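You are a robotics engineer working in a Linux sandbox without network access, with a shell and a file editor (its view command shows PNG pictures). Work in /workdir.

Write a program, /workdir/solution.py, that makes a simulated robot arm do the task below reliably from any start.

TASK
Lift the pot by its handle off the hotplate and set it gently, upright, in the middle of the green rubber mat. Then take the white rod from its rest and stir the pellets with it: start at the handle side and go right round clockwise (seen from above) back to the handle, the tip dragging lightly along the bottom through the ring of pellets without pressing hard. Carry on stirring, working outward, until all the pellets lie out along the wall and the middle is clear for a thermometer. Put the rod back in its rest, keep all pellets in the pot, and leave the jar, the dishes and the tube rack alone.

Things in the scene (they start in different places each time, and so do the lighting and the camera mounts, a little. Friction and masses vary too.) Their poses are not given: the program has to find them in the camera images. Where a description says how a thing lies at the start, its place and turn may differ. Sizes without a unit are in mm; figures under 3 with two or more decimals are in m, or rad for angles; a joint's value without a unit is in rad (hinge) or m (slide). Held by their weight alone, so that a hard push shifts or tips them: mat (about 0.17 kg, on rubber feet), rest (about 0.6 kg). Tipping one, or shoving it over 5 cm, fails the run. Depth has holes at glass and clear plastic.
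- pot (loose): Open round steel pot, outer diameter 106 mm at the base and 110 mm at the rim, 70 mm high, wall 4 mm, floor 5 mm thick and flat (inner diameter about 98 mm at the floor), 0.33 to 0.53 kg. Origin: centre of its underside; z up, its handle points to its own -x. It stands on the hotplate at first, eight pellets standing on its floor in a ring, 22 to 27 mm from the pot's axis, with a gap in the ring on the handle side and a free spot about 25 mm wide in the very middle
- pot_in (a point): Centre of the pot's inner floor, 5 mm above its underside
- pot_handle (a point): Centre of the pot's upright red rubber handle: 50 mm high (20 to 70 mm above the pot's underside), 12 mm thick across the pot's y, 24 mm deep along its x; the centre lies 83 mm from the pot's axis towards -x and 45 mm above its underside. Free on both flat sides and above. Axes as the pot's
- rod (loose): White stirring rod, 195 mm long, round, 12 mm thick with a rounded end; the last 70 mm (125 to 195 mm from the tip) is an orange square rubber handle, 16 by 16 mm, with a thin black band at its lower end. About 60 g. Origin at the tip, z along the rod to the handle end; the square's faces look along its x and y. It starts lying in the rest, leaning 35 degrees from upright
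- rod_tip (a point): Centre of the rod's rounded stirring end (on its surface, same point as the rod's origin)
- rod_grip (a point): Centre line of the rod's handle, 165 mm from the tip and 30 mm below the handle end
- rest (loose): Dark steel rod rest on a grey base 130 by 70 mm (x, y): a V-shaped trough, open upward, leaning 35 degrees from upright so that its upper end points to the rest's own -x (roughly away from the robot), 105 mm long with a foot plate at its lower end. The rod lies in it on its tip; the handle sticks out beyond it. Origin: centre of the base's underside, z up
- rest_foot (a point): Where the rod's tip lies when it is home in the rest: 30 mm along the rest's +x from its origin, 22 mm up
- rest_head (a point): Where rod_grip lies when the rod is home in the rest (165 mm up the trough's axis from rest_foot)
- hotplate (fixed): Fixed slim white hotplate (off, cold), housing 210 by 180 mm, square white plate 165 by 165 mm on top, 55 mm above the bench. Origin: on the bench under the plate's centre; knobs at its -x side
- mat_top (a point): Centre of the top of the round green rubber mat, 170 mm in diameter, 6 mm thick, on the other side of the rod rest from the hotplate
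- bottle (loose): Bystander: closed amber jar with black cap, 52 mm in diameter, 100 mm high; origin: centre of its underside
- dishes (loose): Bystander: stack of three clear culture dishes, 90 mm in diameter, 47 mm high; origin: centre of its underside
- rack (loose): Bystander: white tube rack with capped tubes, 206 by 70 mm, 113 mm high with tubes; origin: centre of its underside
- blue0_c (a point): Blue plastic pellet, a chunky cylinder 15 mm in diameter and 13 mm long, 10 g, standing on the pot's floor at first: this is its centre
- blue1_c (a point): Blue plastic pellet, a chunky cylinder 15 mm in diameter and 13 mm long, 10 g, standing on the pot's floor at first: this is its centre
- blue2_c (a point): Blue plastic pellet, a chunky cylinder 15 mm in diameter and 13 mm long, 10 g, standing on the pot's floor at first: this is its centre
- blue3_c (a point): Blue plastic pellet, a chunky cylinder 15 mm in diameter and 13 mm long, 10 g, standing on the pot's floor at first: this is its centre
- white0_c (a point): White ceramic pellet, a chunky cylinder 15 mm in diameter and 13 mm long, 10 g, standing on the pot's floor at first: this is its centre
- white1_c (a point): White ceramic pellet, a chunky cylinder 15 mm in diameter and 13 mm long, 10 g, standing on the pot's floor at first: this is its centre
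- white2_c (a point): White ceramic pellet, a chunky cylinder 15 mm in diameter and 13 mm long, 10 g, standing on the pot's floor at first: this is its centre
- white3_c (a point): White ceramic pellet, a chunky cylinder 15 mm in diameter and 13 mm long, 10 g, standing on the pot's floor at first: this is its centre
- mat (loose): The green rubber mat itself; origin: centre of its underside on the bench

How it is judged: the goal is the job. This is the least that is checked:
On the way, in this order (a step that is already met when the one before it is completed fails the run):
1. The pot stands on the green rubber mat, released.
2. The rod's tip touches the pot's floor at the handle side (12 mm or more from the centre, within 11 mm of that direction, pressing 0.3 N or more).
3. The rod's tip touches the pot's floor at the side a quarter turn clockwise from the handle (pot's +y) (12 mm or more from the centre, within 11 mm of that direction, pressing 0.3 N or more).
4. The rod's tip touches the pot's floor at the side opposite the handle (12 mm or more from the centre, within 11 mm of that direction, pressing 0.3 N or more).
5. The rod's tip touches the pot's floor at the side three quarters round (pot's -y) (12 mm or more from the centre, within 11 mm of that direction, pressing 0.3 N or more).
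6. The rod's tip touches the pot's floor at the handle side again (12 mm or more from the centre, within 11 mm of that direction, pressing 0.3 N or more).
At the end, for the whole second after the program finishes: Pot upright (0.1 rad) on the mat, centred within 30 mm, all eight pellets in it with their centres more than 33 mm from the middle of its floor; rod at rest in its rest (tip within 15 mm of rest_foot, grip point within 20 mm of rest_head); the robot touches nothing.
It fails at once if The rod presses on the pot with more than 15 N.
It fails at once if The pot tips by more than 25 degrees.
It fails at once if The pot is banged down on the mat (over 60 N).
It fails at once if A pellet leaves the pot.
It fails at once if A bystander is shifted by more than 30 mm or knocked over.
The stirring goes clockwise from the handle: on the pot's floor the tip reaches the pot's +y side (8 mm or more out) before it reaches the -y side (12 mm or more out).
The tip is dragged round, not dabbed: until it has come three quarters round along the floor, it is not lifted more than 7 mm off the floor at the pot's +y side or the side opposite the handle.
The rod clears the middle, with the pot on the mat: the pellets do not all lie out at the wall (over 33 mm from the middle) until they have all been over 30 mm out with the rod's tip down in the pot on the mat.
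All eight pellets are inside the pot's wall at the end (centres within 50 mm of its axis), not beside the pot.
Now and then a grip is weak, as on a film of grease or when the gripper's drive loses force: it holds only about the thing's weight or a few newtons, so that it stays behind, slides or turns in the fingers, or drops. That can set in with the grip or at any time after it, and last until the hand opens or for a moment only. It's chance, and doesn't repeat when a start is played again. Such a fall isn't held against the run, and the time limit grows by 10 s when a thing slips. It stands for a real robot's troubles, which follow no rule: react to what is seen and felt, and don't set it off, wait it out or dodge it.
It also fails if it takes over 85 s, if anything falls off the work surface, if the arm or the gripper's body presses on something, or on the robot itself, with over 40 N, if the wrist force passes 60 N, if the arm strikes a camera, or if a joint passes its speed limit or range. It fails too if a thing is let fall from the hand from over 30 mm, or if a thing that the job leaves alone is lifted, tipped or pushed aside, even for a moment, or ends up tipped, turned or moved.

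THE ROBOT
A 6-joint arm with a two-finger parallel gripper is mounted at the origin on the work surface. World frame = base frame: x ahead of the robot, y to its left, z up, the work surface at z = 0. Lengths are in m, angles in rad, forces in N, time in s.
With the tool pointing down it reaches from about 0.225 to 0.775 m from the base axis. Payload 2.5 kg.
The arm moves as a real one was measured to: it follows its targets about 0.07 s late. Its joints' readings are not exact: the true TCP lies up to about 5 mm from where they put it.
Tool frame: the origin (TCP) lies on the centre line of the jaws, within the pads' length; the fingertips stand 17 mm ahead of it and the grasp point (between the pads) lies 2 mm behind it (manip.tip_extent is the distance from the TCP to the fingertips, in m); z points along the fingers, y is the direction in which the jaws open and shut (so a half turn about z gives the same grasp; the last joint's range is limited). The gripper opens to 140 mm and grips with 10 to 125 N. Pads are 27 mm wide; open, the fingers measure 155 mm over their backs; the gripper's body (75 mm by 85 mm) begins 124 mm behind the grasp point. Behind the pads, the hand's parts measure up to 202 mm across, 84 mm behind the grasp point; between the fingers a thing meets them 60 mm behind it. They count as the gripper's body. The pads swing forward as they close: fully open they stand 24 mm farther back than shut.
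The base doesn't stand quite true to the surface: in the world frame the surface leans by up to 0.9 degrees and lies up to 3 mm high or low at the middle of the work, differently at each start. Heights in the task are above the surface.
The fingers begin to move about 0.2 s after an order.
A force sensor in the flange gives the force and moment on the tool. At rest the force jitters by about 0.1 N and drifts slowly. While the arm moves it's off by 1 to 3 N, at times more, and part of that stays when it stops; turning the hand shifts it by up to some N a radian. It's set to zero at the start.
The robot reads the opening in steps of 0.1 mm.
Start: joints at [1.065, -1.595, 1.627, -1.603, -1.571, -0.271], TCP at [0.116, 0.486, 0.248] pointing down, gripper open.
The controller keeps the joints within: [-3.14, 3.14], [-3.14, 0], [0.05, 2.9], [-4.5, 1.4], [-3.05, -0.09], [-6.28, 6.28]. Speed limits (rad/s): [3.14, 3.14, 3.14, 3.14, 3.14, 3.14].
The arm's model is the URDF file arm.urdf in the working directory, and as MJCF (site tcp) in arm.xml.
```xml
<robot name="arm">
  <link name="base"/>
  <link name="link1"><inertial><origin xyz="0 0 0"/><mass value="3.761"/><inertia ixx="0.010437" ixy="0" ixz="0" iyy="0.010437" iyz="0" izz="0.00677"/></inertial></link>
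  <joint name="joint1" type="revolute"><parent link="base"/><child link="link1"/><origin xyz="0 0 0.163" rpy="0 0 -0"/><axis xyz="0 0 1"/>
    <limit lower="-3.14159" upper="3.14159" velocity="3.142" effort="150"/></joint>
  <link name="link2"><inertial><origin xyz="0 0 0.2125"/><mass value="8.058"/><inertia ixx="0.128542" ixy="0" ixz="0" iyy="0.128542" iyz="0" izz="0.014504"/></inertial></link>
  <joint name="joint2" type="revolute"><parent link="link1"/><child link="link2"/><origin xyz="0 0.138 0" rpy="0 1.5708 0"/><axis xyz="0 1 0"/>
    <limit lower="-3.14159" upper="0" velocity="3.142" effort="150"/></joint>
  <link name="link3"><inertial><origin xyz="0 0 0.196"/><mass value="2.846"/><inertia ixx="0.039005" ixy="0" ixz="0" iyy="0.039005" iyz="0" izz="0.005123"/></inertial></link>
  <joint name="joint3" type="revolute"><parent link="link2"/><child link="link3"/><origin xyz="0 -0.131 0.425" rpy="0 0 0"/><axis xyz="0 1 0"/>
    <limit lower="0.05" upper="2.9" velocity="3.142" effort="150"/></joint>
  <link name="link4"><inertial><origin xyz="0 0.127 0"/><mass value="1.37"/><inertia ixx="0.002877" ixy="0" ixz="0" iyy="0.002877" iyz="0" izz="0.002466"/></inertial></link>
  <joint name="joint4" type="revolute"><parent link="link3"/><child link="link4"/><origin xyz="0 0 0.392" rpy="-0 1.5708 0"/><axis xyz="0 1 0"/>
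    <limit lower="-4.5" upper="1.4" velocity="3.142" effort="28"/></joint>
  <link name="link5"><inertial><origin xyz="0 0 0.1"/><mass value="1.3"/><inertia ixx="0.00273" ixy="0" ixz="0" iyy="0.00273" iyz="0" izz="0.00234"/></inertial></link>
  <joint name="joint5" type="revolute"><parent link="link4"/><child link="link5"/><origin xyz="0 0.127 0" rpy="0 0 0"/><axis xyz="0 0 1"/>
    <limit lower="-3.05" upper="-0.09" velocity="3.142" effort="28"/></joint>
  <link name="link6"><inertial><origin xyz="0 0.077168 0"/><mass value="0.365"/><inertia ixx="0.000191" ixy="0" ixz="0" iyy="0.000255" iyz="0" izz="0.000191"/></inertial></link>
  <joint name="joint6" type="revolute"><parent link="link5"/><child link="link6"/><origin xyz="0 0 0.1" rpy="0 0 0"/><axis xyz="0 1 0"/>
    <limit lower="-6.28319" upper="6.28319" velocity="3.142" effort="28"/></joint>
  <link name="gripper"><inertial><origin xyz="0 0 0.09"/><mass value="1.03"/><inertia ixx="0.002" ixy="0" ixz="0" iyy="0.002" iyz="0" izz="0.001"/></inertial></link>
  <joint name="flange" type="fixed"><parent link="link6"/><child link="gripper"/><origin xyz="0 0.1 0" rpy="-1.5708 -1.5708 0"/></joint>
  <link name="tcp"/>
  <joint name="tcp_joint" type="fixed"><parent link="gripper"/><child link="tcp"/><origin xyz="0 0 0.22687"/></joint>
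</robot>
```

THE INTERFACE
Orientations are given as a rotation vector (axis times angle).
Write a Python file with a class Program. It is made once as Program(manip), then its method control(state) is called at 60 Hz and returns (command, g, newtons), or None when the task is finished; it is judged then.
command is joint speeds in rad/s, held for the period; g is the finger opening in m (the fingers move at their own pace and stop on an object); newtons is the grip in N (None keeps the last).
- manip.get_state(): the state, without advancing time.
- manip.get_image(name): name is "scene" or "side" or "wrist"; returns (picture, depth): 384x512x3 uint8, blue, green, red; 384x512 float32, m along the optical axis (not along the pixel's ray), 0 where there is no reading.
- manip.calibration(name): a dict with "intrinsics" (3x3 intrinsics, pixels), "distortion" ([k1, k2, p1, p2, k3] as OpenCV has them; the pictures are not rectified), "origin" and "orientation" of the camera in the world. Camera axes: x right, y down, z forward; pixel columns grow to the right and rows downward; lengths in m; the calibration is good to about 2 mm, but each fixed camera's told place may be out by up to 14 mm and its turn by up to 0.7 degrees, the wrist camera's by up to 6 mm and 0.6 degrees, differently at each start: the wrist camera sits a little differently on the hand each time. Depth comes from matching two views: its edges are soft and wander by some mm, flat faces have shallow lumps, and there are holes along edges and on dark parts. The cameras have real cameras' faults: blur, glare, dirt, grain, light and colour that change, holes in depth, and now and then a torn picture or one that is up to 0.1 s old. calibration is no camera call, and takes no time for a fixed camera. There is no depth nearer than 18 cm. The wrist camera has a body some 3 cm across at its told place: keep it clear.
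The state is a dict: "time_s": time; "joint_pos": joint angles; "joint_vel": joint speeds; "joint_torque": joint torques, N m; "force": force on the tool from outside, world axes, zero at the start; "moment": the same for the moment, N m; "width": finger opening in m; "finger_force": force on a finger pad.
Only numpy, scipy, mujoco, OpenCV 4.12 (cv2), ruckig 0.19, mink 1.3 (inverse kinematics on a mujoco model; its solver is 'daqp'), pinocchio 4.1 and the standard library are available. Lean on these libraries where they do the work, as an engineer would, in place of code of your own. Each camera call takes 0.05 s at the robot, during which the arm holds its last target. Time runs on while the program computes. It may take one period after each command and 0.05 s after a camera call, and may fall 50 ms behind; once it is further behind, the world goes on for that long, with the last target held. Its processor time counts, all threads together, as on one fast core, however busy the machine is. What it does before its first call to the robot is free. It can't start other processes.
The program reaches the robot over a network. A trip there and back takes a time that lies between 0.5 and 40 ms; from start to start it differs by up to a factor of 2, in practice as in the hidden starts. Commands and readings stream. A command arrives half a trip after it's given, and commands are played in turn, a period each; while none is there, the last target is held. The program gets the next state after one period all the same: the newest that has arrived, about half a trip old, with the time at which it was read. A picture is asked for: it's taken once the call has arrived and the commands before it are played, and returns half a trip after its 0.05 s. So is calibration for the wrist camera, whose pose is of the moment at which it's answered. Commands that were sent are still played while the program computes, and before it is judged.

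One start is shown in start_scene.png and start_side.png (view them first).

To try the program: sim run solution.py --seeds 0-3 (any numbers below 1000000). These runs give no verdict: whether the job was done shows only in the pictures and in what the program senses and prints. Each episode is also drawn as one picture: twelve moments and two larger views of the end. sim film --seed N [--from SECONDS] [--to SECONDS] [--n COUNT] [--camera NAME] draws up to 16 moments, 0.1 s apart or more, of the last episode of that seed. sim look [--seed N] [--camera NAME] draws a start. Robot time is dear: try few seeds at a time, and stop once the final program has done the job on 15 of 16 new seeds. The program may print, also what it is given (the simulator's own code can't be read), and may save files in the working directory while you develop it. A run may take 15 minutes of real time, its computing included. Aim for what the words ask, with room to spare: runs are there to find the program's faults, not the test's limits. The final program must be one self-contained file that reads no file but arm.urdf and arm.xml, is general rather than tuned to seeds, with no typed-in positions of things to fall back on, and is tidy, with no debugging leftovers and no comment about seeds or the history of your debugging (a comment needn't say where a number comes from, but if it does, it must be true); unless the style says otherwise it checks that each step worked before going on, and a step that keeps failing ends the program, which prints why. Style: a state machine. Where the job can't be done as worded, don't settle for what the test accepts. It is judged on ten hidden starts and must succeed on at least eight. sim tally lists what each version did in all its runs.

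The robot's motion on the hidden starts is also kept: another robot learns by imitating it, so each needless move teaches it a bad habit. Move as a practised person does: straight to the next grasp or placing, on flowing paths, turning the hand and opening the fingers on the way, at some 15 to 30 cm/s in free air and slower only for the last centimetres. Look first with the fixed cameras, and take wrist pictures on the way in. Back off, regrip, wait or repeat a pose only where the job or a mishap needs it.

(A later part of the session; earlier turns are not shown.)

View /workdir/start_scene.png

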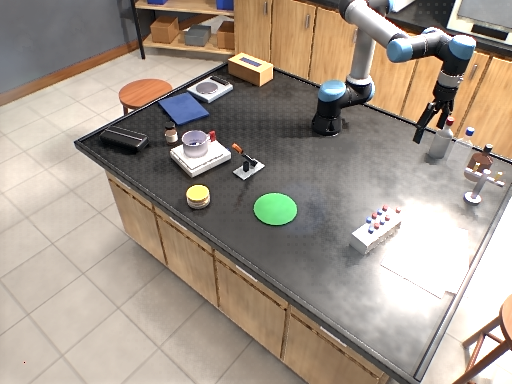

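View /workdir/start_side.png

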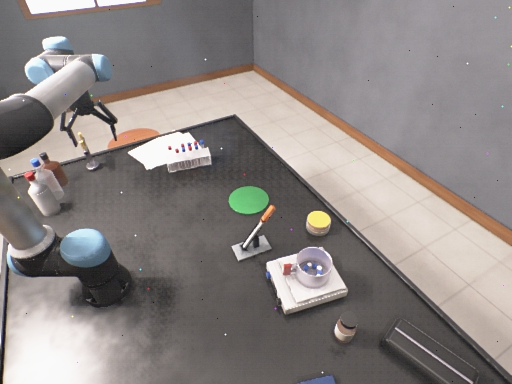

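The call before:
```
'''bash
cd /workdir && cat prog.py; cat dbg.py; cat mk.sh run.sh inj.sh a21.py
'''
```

```text


# ---------------------------------------------------------------- the job

class State(Enum):
    SURVEY = auto()
    FIND_POT = auto()
    GRASP_POT = auto()
    CARRY_POT = auto()
    SET_POT = auto()
    RESCUE_POT = auto()
    FIND_ROD = auto()
    SEARCH_ROD = auto()
    GRASP_ROD = auto()
    STEADY_ROD = auto()
    AIM_ROD = auto()
    LOWER_ROD = auto()
    STIR = auto()
    CHECK_PELLETS = auto()
    REGRIP_ROD = auto()
    WITHDRAW_ROD = auto()
    RESEAT_ROD = auto()
    RETURN_ROD = auto()
    DONE = auto()


class Setback(Exception):
    """A step did not work: why, and the state that deals with it."""

    def __init__(self, reason, remedy):
        super().__init__(reason)
        self.remedy = remedy


class Program:
    """Each state is the generator method of its name: it yields a hand pose per period and returns the next state."""

    def __init__(self, manip):
        self.manip = manip
        self.arm, self.senses = Arm(), Senses()
        self.machine = self.run()
        self.state = self.reading = None
        self.setbacks = Counter()
        self.opening, self.grip = FULL_OPENING, POT_GRIP
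        self.lens = self.mount = None                   # the wrist camera and its place on the hand
        self.rough = {}                                 # what the fixed cameras saw
        self.plate = self.mat = self.pot = self.pot_yaw = None
        self.rod = self.home = self.hold = None         # the rod as last seen, in its rest, and in the hand
        self.grasp = None                               # the hand pose in which the rod was taken
        self.pellets = self.laps = self.tip_error = self.way_out = None
        self.trace = []  #DBG
        self.unloaded = self.pot_free = None            # force and moment before the last touch, and without the pot
        self.departure = []                             # poses that lead the next move clear of what was let go
        self.placed = self.stirred = False
        self.misses = 0                                 # looks in a row that did not show the rod
        self.regrips = 0                                # slips in the pot since the rod was picked up
        self.disturbed = False                          # the rod may not sit in the hand as it did in its rest

    def control(self, state):
        self.reading = state
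        self.senses.add(state["time_s"], self.arm.tool_frame(state["joint_pos"])[0], state["force"], state["moment"])
        target = next(self.machine, None)
        if target is None:
            return None
        return self.arm.step(target), self.opening, self.grip

    def run(self):
        self.arm.start(self.reading["joint_pos"])
        self.state = State.SURVEY
        while self.state is not State.DONE:
            self.report(self.state.name)
            try:
                self.state = yield from getattr(self, self.state.name.lower())()
            except Setback as setback:
                self.setbacks[self.state] += 1
                if self.setbacks[self.state] > MAX_SETBACKS:
                    self.report(f"giving up, {self.state.name} keeps failing: {setback}")
                    return
                self.report(f"setback: {setback}")
                self.state = setback.remedy
        self.report("finished: the pot is on the mat, its middle is clear and the rod is in its rest")

    def report(self, text):
        print(f"{self.reading['time_s']:5.1f} s  {text}")

    # ------------------------------------------------------------ skills

    def wait(self, seconds):
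        for _ in range(round(seconds / DT)):
            yield self.arm.target

    def move(self, *poses, speed=0.3, accel=0.9, end_speed=0.0, gentle=0.0, watch=None, grip=None):
        """Follow a path, its last `gentle` metres slowly, closing the fingers on arrival if given a grip.

        Brakes and raises a Setback when `watch` returns one; without a watch, when the hand bumps into something.
        """
        via = [reachable(hand) for hand in (*self.departure, *poses[:-1])]
        path = Path([self.arm.target, *via, poses[-1]], speed, accel)
        self.departure = []
        legs = [(path.length, speed, end_speed)]
        if gentle:
            legs = [(path.length - gentle, speed, GENTLE_SPEED), (path.length, GENTLE_SPEED, end_speed)]
        pace, trouble, before = Pace(legs, accel), None, self.senses.force()
        for distance in pace:
            if trouble is None:
                if watch:
                    trouble = watch()
                elif self.opening > 0 and np.linalg.norm(self.senses.force(3) - before) > BUMP_FORCE:
                    self.departure = [path(max(distance - 0.06, 0))]
                    trouble = Setback("the hand bumped into something", State.FIND_ROD if self.placed else State.FIND_POT)
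                if trouble:
                    pace.brake()
                elif grip and pace.time_left() < FINGER_DELAY:
                    self.opening, self.grip = 0.0, grip
            yield path(distance)
        if trouble:
            raise trouble

    def glide(self, direction, speed):
        """Go on slowly while the shake of slowing down dies away, then take the sensor's reading as unloaded."""
        for _ in range(round(0.2 / DT)):
            yield shifted(self.arm.target, speed * DT * direction)
        self.unloaded = self.senses.force(5), self.senses.moment(2)

    def creep(self, direction, speed, reach, force, moment=np.inf, pivot=0.0):
        """Advance until a force or a moment builds up against it, or for a distance. Returns whether it touched.

        The hand tilts by `pivot` for each metre that it advances.
        """
        for _ in range(int(reach / speed / DT)):
            if ((self.unloaded[0] - self.senses.force(2)) @ direction > force
                    or np.linalg.norm(self.senses.moment(2) - self.unloaded[1]) > moment):
                return True
            yield self.arm.target + speed * DT * pose(direction, 0.0, pivot)
        return False

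    def stop_pressing(self, direction):
        """The target runs a little ahead of the arm: take that back."""
        yield shifted(self.arm.target, (self.senses.tcp() - self.arm.target[:3]) @ direction * direction)

    def look(self):
        yield from self.wait(0.08)
        picture = self.manip.get_image("wrist")
        point, rotation = self.arm.tool_frame(self.manip.get_state()["joint_pos"])
        return View("wrist", *picture, self.lens, point + rotation @ self.mount[0], rotation @ self.mount[1])

    def await_grip(self, thickness):
        """Wait for the closing fingers. Returns whether they press firmly on something of about this thickness."""
        widths = deque(maxlen=5)
        for _ in range(round(1.0 / DT)):
            yield self.arm.target
            widths.append(self.reading["width"])
            if widths[0] < OPENING - 0.005 and len(widths) == widths.maxlen and np.ptp(widths) < 0.0004:
                break
        return self.holding(thickness) and self.firm()

    def holding(self, thickness):
        return 0.5 * thickness < self.reading["width"] < 1.5 * thickness

    def firm(self):
        return self.reading["finger_force"] > 0.4 * self.grip

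    def release(self, *departure):
        """Open the fingers; the next move will begin with these offsets from here."""
        self.opening = OPENING
        for _ in range(round(1.0 / DT)):
            if self.reading["width"] > 0.022:
                break
            yield self.arm.target
        self.departure = [shifted(self.arm.target, offset) for offset in departure]

    # ------------------------------------------------------------ the pot

    def survey(self):
        """Find things roughly with the fixed cameras, and the wrist camera's true place from the fingers in its view."""
        sightings = []
        for name in ("side", "scene"):
            lens = self.manip.calibration(name)
            turn = Rotation.from_rotvec(lens["orientation"]).as_matrix()
            sightings.append(survey_bench(View(name, *self.manip.get_image(name), lens, lens["origin"], turn)))
        for key in {*sightings[0], *sightings[1]}:
            places = [seen[key] for seen in sightings if key in seen]
            self.rough[key] = np.mean(places, axis=0) if np.linalg.norm(places[0] - places[-1]) < 0.06 else places[0]
        if self.mount is None:
            self.lens = self.manip.calibration("wrist")
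            point, rotation = self.arm.tool_frame(self.reading["joint_pos"])
            origin = (self.lens["origin"] - point) @ rotation
            turn = rotation.T @ Rotation.from_rotvec(self.lens["orientation"]).as_matrix()
            offset, share = finger_offset(View("wrist", *self.manip.get_image("wrist"), self.lens, origin, turn))
            if share < 0.5:
                raise Setback("the wrist camera does not show the fingers clearly", State.SURVEY)
            self.mount = origin - offset, turn
        yield self.arm.target

        if self.setbacks[State.SURVEY] >= 2 and "mat" not in self.rough and {"pot", "rod"} <= self.rough.keys():
            # Glare can wash the mat out. It lies across the rest from the pot, where the wrist camera will find it.
            self.rough["mat"] = self.rough["pot"] + 2 * (self.rough["rod"] - self.rough["pot"]) * [0, 1]
        missing = {"pot", "rod", "mat"} - self.rough.keys()
        if missing:
            raise Setback(f"the fixed cameras do not show the {' or the '.join(sorted(missing))}", State.SURVEY)
        self.pot = np.r_[self.rough["pot"], PLATE_HEIGHT]
        self.pot_yaw = np.arctan2(*(self.rough["pot"] - self.rough["handle"])[::-1])
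        return State.FIND_POT

    def find_pot(self):
        self.opening = OPENING
        above = shifted(pot_hand(self.pot, self.pot_yaw), (0.095 + 0.03 * self.setbacks[State.FIND_POT]) * UP)
        far = np.linalg.norm((above - self.arm.target)[:2]) > 0.15
        yield from self.move(*([shifted(above, 0.06 * UP)] if far else []), above)
        found = locate_pot((yield from self.look()), self.pot)
        if found is None:
            raise Setback("no upright pot is seen", State.FIND_POT)
        self.pot, self.pot_yaw = found
        if self.plate is None:
            # The fixed cameras are off by about as much for the other things as for the pot.
            self.plate = self.pot
            error = np.r_[self.pot[:2] - self.rough["pot"], self.pot[2] - PLATE_HEIGHT]
            self.mat = np.r_[self.rough["mat"], MAT_HEIGHT] + error
            self.rod = pose(np.r_[self.rough["rod"], REST_HEAD_HEIGHT] + error, 0.0, REST_LEAN)
        if np.linalg.norm(self.pot - self.mat) < 0.012:
            self.placed = True
            self.departure = [shifted(above, 0.08 * UP)]
            return State.FIND_ROD
        return State.GRASP_POT

    def grasp_pot(self):
        hand = pot_hand(self.pot, self.pot_yaw)
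        self.pot_free = self.senses.force(3), self.senses.moment(3)
        yield from self.move(shifted(hand, 0.06 * UP), hand, speed=0.2, grip=POT_GRIP)
        if not (yield from self.await_grip(HANDLE_THICKNESS)):
            yield from self.release(0.04 * UP)
            raise Setback("no firm grip on the pot's handle", State.FIND_POT)
        return State.CARRY_POT

    def watch_pot(self, lifted_at=0.0):
        """A watch on the pot in the hand. Held level, its weight twists steadily about the line of the jaws."""
        twists = deque(maxlen=30)

        def watch():
            if not self.holding(HANDLE_THICKNESS):
                return Setback("the pot slipped out of the fingers", State.RESCUE_POT)
            if not self.firm():
                return Setback("the grip on the pot has weakened", State.RESCUE_POT)
            if not twists and self.senses.tcp()[2] < lifted_at:
                return None
            ahead = heading(self.arm.target[3])
            twists.append((self.senses.moment() - self.pot_free[1]) @ np.cross(UP, ahead)
                          - LADEN_MASS_MOMENT * self.senses.acceleration() @ ahead)
            if twists[-1] < 0.13 or abs(twists[-1] - np.median(twists)) > 0.2:
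                return Setback("the pot is slipping in the fingers", State.RESCUE_POT)
            return None

        return watch

    def carry_pot(self):
        """Carry the pot low, round the foot of the rest, to just short of the mat where the camera sees past it."""
        across = self.mat[1] - self.rod[1]
        short = np.sign(across) * np.clip(abs(across) - REST_BERTH[1] - 0.015, 0, 0.065)
        end = self.mat + [-0.045, -short, CARRY_HEIGHT + 0.004]
        if np.linalg.norm((self.pot - self.mat)[:2]) < 0.09:
            end[:2] = self.pot[:2]
        points = detour(self.pot, end, self.rod)
        high = max(self.pot[2] + CARRY_HEIGHT, end[2])
        heights = np.interp(np.linalg.norm(points - self.plate[:2], axis=1), [PLATE_BERTH, PLATE_BERTH + 0.09], [high, end[2]])
        yaws = np.linspace(self.pot_yaw, 0.0, len(points))
        lift = [pot_hand(np.r_[self.pot[:2], z], self.pot_yaw) for z in (high - 0.008, high)]
        route = [pot_hand(np.r_[point, z], turn) for point, z, turn in zip(points, heights, yaws)][1:]
        yield from self.move(*lift, *route, speed=0.25, accel=0.6, watch=self.watch_pot(self.arm.target[2] + 0.010))
        self.pot_yaw = 0.0
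        return State.SET_POT

    def set_pot(self):
        view = yield from self.look()
        mat = locate_mat(view, self.mat)
        if mat is not None:
            self.mat = mat
        elif self.setbacks[State.SET_POT] < 1:
            raise Setback("the mat's edge is not seen", State.SET_POT)
        inside = view.points[view.near(self.arm.target[:3] + HANDLE_REACH * heading(self.pot_yaw), 0.036), 2]
        sag = self.arm.target[2] - POT_GRASP_HEIGHT + POT_FLOOR - (np.percentile(inside, 30) if len(inside) else 0)
        if sag > 0.006:
            raise Setback("the pot hangs askew in the fingers", State.RESCUE_POT)
        yield from self.wait(3 * DT)
        hand = pot_hand(self.mat, self.pot_yaw)
        yield from self.move(shifted(hand, CARRY_HEIGHT * UP), shifted(hand, 0.016 * UP), shifted(hand, 0.008 * UP),
                             speed=0.15, accel=0.6, end_speed=0.012, watch=self.watch_pot())
        yield from self.glide(-UP, 0.012)
        if not (yield from self.creep(-UP, 0.012, 0.018, 2.5)):
            raise Setback("the pot did not touch down", State.RESCUE_POT)
        yield from self.stop_pressing(-UP)
        self.pot = np.r_[self.mat[:2], self.senses.tcp()[2] - POT_GRASP_HEIGHT]
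        yield from self.release(0.07 * UP, 0.19 * UP)
        self.placed = True
        return State.FIND_ROD

    def rescue_pot(self):
        """Let the slipped pot down flat: back on the hotplate if that is still under it, else on the bench clear of it."""
        yield from self.wait(0.1)
        self.pot_yaw = self.arm.target[3]
        here = self.arm.target[:3] + HANDLE_REACH * heading(self.pot_yaw)
        held = self.holding(HANDLE_THICKNESS)
< truncated lines 302-413 >
...ay the rod back to grip it afresh."""
        yield from self.wait(0.1)
        if not self.holding(HANDLE_SIDE):
            raise self.watch_rod()
        back = self.grasp - self.arm.target
        distance = np.linalg.norm(back[:3])
        if not self.firm() and distance < 0.045:
            # The rod may not have come along at all, so the hand feels its way back to where it took it.
            self.unloaded = self.senses.force(3), self.senses.moment(3)
            yield from self.creep(unit(back[:3]), 0.03, distance, 2.0, 0.6, back[4] / distance)
            yield from self.release(self.way_off(self.grasp))
            return State.FIND_ROD
        if not self.firm():
            return State.RETURN_ROD if self.near_rest() else State.RESEAT_ROD
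        self.departure = [hand for hand in self.rest_lane()[1:] if self.near_rest() and hand[2] > self.arm.target[2]]
        return State.AIM_ROD

    def aim_rod(self):
        """Bring the tip over the handle side of the pot; check the rod in the hand, the pot and the pellets."""
        tip = self.pot - FIRST_LAP * heading(self.pot_yaw) + (POT_HEIGHT + 0.022) * UP
        above = self.hold.upright(tip, self.pot_yaw)
        far = np.linalg.norm((above - self.arm.target)[:2]) > 0.1
        yield from self.move(*([shifted(above, 0.025 * UP)] if far else []), above, watch=self.watch_rod)
        view = yield from self.look()

        hold = measure_hold(view, above, self.hold)
        if np.linalg.norm(rod_tip(hold.rod(above)) - tip) > 0.0075:
            self.hold, self.disturbed = hold, True
            if not hold.fit_to_stir():
                raise Setback("the rod has slipped too far in the fingers", State.RETURN_ROD)
        centre = locate_rim(view, self.pot)
        if centre is None:
            raise Setback("the pot's rim is not seen", State.AIM_ROD)
        self.pot = centre
        if np.linalg.norm((self.pot - self.mat)[:2]) > 0.022:
            self.placed = False
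            raise Setback("the pot is not in the middle of the mat", State.RETURN_ROD)
        rod = self.hold.rod(above)
        self.tip_error = tip_offset(view, rod)
        self.pellets = locate_pellets(view, self.pot, shifted(rod, self.tip_error))
        turned = self.tip_error @ heading(self.pot_yaw)
        if abs(turned) > 0.003:
            self.hold, self.disturbed = RodHold(self.hold.grip, self.hold.angle - turned / GRIP_FROM_TIP), True
            self.tip_error -= turned * heading(self.pot_yaw)
        self.report(f"hold {rod_tip(hold.rod(above)) - tip} tip {self.tip_error} pot-mat {self.pot - self.mat} pellets {np.linalg.norm(self.pellets, axis=1) * 1e3}")  #DBG
        return State.LOWER_ROD

    def tip_pose(self, offset):
        """The hand pose that puts the upright rod's tip at an offset from the middle of the pot's floor."""
        return self.hold.upright(self.pot + POT_FLOOR * UP + offset - self.tip_error, self.pot_yaw)

    def lower_rod(self):
        """Touch the floor at a free spot on the handle side."""
        radii = np.linspace(FIRST_LAP, 0, 8)
        spots = -radii[:, None] * heading(self.pot_yaw)
        room = np.linalg.norm(spots[:, None, :2] - self.pellets, axis=2).min(1, initial=1) - PELLET_RADIUS - ROD_RADIUS
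        best = np.argmax(np.minimum(room, 0.001))
        if np.linalg.norm(self.pellets, axis=1).min(initial=1) > FIRST_LAP - 0.004:
            self.laps = spiral(self.pot_yaw, [0, 1.05, 1.9, 3], [FIRST_LAP, FIRST_LAP, LAST_LAP, LAST_LAP])
        else:
            self.laps = spiral(self.pot_yaw, [0, 0.8, 2, 3, 4], [0.008, 0.009, FIRST_LAP, LAST_LAP, LAST_LAP])
        self.way_out = spots[best]
        doubt = 0.012 if self.disturbed else 0.007
        height = doubt if room[best] > -0.002 else doubt + PELLET_HEIGHT
        yield from self.move(self.tip_pose(spots[best] + 0.06 * UP), self.tip_pose(spots[best] + height * UP),
                             speed=0.16, accel=0.7, end_speed=0.009, watch=self.watch_rod)
        yield from self.glide(-UP, 0.009)
        if not (yield from self.creep(-UP, 0.009, height + doubt - 0.002, 1.5)):
            raise self.watch_rod() or Setback("the tip does not feel the floor", State.REGRIP_ROD)
        yield from self.stop_pressing(-UP)
        self.report(f"floor {self.senses.tcp()[2] - self.tip_pose(0)[2]:.4f}")  #DBG
        return State.STIR

    def stir(self):
        """Drag the tip round, keeping a light force on the floor and giving way where pellets wedge against the wall."""
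        centre = self.tip_pose(0)
        route = [shifted(centre, offset) for offset in self.laps]
        start = pose([*self.arm.target[:2], centre[2]], *centre[3:])
        path = Path([start, *route[int(np.linalg.norm(route[0] - start) < 0.004):]], STIR_SPEED, 0.25)
        pace = Pace([(path.length, STIR_SPEED, 0.0)], 0.25)
        lever = rod_tip(self.hold.rod(centre)) - centre[:3] - FLANGE_TO_TCP * rod_rotation(*centre[3:])[:, 2]
        floor = z = self.arm.target[2] - 0.0003
        give, trouble = 0.0, None
        drags = deque(maxlen=12)
        for distance in pace:
            hand = path(distance)
            outward = unit(hand[:3] - centre[:3] + 1e-9)
            press = self.senses.force(2)[2] - self.unloaded[0][2]
            # The moment gives the sideways force on the tip far more finely than the force reading does.
            side = np.cross(UP, self.senses.moment(2) - self.unloaded[1] - np.cross(lever, press * UP)) / -lever[2]
            travel = unit(self.senses.tcp() - self.senses.history[-4][1:4] + 1e-9)
            if abs(travel @ heading(self.pot_yaw)) > 0.6 and distance > 0.01:
                drags.append(-side @ travel)
            if trouble is None:
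                trouble = self.watch_rod() or self.stirring_trouble(floor - z, press, side, drags)
                if trouble:
                    pace.brake()
                    # A tip that has lagged behind the hand must not end up beyond the middle.
                    self.way_out = -FIRST_LAP * heading(self.pot_yaw) * (travel @ heading(self.pot_yaw) < 0)
            z += 0.0007 * (press - STIR_FORCE) * DT
            give += (0.006 * max(-side @ outward - 1.0, 0) - 1.5 * give) * DT
            hand[2] = z
            yield shifted(hand, -give * outward)
            self.trace.append((distance, press, -side @ outward, -side @ travel, floor - z, give))  #DBG
        if trouble:
            raise trouble
        return State.CHECK_PELLETS

    def stirring_trouble(self, sunk, press, side, drags):
        if sunk > 0.004 or not self.firm():
            return Setback("the rod slides in the fingers", State.REGRIP_ROD)
        if len(drags) == drags.maxlen and np.mean(drags) < 0.25:
            return Setback("the tip does not drag on the floor", State.REGRIP_ROD)
        if press > 9 or np.linalg.norm(side) > 7:
            return Setback("the tip is jammed", State.WITHDRAW_ROD)
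        return None

    def check_pellets(self):
        view = yield from self.look()
        centre = locate_rim(view, self.pot)
        if centre is not None:
            self.pot = centre
        pellets = locate_pellets(view, self.pot, shifted(self.hold.rod(self.arm.target), self.tip_error))
        radii = np.linalg.norm(pellets, axis=1)
        self.report(f"pellets seen {np.sort(np.round(1000 * radii).astype(int))} mm from the middle")
        # The rod can hide one or two, but only out at the wall behind it.
        if len(radii) < PELLET_COUNT - 2 or radii.min() < LAST_LAP + 0.003:
            raise Setback("the middle is not clear", State.AIM_ROD)
        if radii.min() < CLEAR_RADIUS:
            self.tip_error = self.tip_error - np.r_[unit(pellets[radii.argmin()]), 0] * (CLEAR_RADIUS + 0.003 - radii.min())
            self.laps = spiral(self.pot_yaw, [0, 1], [LAST_LAP, LAST_LAP])
            raise Setback("some pellets are short of the wall", State.STIR)
        self.stirred = True
        return State.RETURN_ROD

    def regrip_rod(self):
        """With the tip on the floor, open and shut the fingers too briefly for the rod to topple."""
        self.regrips += 1
        self.disturbed = True
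        if self.regrips == 1:
            self.opening = HANDLE_SIDE + 0.012
            yield from self.wait(0.06)
            self.opening = 0.0
            yield from self.wait(0.4)
        return State.WITHDRAW_ROD

    def withdraw_rod(self):
        """Take the tip back towards the handle side, just off the floor, before it is lifted."""
        back = self.tip_pose(self.way_out)
        back[2] = self.arm.target[2] + 0.002
        yield from self.move(shifted(self.arm.target, 0.002 * UP), back, speed=0.08, watch=self.watch_rod)
        self.departure = [shifted(back, 0.05 * UP)]
        return State.AIM_ROD if self.firm() and self.regrips < 2 else State.RESEAT_ROD

    def reseat_rod(self):
        """Lift the slipping rod out and see how it sits now, so that it can be laid in its rest and gripped afresh."""
        lowest = self.pot[2] + POT_HEIGHT + 0.035 + GRIP_FROM_TIP
        above = shifted(self.arm.target, max(lowest - self.hold.rod(self.arm.target)[2], 0.05) * UP)
        self.departure = []
        yield from self.move(above, speed=0.2)
        if not self.holding(HANDLE_SIDE):
            raise self.watch_rod()
        self.hold = measure_hold((yield from self.look()), above, self.hold)
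        self.disturbed = True
        return State.RETURN_ROD

    def return_rod(self):
        """Lay the rod in its rest, from wherever it is held."""
        grip = self.hold.rod(self.arm.target)[:3]
        lane = self.rest_lane()[::-1]
        if self.near_rest():
            lane = lane[1:]
            if off_home(self.rod, self.home) > SEATED:
                self.departure = [shifted(self.arm.target, 0.03 * UP)]
        else:
            rise = self.pot[2] + POT_HEIGHT + 0.015 + GRIP_FROM_TIP - grip[2]
            offsets = 0.5 * rise * UP, rise * UP, (rise + 0.045) * UP + 0.03 * unit((self.home[:3] - grip) * [1, 1, 0])
            self.departure = [shifted(self.arm.target, offset) for offset in offsets if rise > 0.005]
        inward, _, axis = rod_rotation(*self.home[3:]).T
        # Tip first, then laid back until all of it lies in the trough: let fall even a little, it would rock over the end.
        doubt = 0.007 if self.disturbed else 0.0
        steeper = np.radians(1.5) + doubt / GRIP_FROM_TIP
        tip = rod_tip(self.home) + (0.0025 + doubt) * axis - (0.007 + doubt) * inward
        grip = tip + GRIP_FROM_TIP * rod_rotation(self.home[3], REST_LEAN - steeper)[:, 2]
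        seat = self.hold.hand(pose(grip, self.home[3], REST_LEAN - steeper))
        yield from self.move(*lane, seat, end_speed=0.016, gentle=0.018, watch=self.watch_rod)
        down = inward if self.disturbed else unit(inward - 0.3 * axis)
        yield from self.glide(down, 0.016)
        touched = yield from self.creep(down, 0.016, 0.007 + 2 * doubt, 2.5, 0.12)
        a = self.hold.rod(self.arm.target)  #DBG
        yield from self.stop_pressing(inward)
        gap = (self.home - self.hold.rod(self.arm.target))[:3] @ inward
        laid = yield from self.creep(inward, 0.016, gap + 0.003 + 0.6 * doubt * self.firm(), 3.5, 1.1, 1 / GRIP_FROM_TIP)
        yield from self.stop_pressing(inward)
        if self.disturbed:
            yield from self.glide(-axis, 0.01)
            yield from self.creep(-axis, 0.01, 2 * doubt, 2.0)
            yield from self.stop_pressing(-axis)
        b = self.hold.rod(self.arm.target)  #DBG
        self.report(f"seat {touched} {(rod_tip(a) - rod_tip(self.home)) @ rod_rotation(*self.home[3:])} {laid} {(b - self.home)[:3] @ rod_rotation(*self.home[3:])} {b[4]:.3f}")  #DBG
        yield from self.release(self.way_off(seat))
        self.rod = self.home
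        return State.FIND_ROD

import pickle as _pk, time as _tm, os as _os
np.set_printoptions(precision=4,suppress=True,linewidth=200)
_Base=Program
FAULT=None
class _Spy:
    def __init__(s,m,o): s.m=m;s.o=o
    def __getattr__(s,k): return getattr(s.m,k)
    def get_image(s,n):
        r=s.m.get_image(n)
        s.o._d['img'].append(dict(name=n,pic=r,state=s.m.get_state(),step=s.o._step,cal=s.m.calibration(n) if n!='wrist' else None,
            vars=_pk.dumps({k:(v.__dict__ if k=='hold' and v is not None else v) for k,v in s.o.__dict__.items() if k in('pot','pot_yaw','mat','home','hold','mount','lens','rough','rod')})))
        return r
class Program(_Base):
    def __init__(s,m):
        s._d={'img':[],'log':[],'txt':[]};s._step='';s._t0=None;s._over=False;super().__init__(_Spy(m,s))
    def report(s,t):
        if t.isupper(): s._step=t
        s._d['txt'].append((s.reading['time_s'],t));super().report(t)
    def _save(s):
        s._d['trace']=s.trace;n=f'data/r_{_tm.time_ns()//100000%10**9}.pkl';_pk.dump(s._d,open(n,'wb'));print('saved',n)
    def control(s,st):
        try: r=super().control(st)
        except Exception: s._save();raise
        if FAULT and r is not None:
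            step,delay,dur,w=FAULT
            if s._t0 is None and s._step==step: s._t0=st['time_s']
            if s._t0 is not None and 0<=st['time_s']-s._t0-delay<dur and not s._over:
                if s.opening>0: s._over=True
                else: r=(r[0],w,r[2])
        s._d['log'].append((st,s.arm.target.copy(),s._step,s.opening,s.grip))
        if st['time_s']>80: r=None;print('DEV CAP')
        if r is None: s._save()
        return r
cat head.py vis.py prog.py | grep -v "#DBG$" > solution.py; cat head.py vis.py prog.py dbg.py > dev.py
sim run ${2:-dev.py} --seeds $1 > last.txt 2>&1; cat last.txt >> all.txt; grep -vE '^ +[0-9.]+ s  [A-Z_]+$|printed:' last.txt | sed 's/(forces smoothed.*limit)//'
# usage: inj.sh name seed "fault"
sed "s/^FAULT=None/FAULT=$3/" dev.py > inj_$1.py; sim run inj_$1.py --seeds $2 > inj_$1.txt 2>&1; echo "== $1 $3"; grep -v 'printed:' inj_$1.txt | sed 's/(forces smoothed.*limit)//; s/pellets \[.*//' | awk '/^ +[0-9.]+ s  [A-Z_]+$/{printf "%s@%s ",$3,$1;next}{print}'
from ld import *
for f in sorted(glob.glob('data/r_*')+glob.glob('old/r_1[56]*')):
    d=pickle.load(open(f,'rb'));o=[]
    for step,v,V,e in views(d):
        if step=='FIND_ROD':
            t=time.process_time();r=locate_rod(v,V['rod'],.08);o.append('[%.2f]'%(time.process_time()-t))
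            if r is None: o.append('NONE');continue
            if V['home'] is None:
                h=settle_rod(v,r,6);o.append('NOSETTLE' if h is None else 'first dz%.0f dl%.2f s%.2f'%((r-h)[2]*1e3,(r-h)[4],fit_rod(v,h,[1e-4]*5,(3,))[1]))
            else:
                s=settle_rod(v,r);h=V['home'];o.append('l%.2f'%r[4]);s=None if s is None or off_home(s,h)>SEATED else s;r=r if s is None else s;o.append(('F' if s is None else 'S')+'%.0f/%.0f'%(np.linalg.norm((r-h)[:3])*1e3,np.linalg.norm(rod_tip(r)-rod_tip(h))*1e3))
        if step=='AIM_ROD':
            h=measure_hold(v,V['hand'],V['hold']);o.append('h%.0f'%(np.linalg.norm(rod_tip(h.rod(V['hand']))-rod_tip(V['hold'].rod(V['hand'])))*1e3))
    print(f,*o)
```

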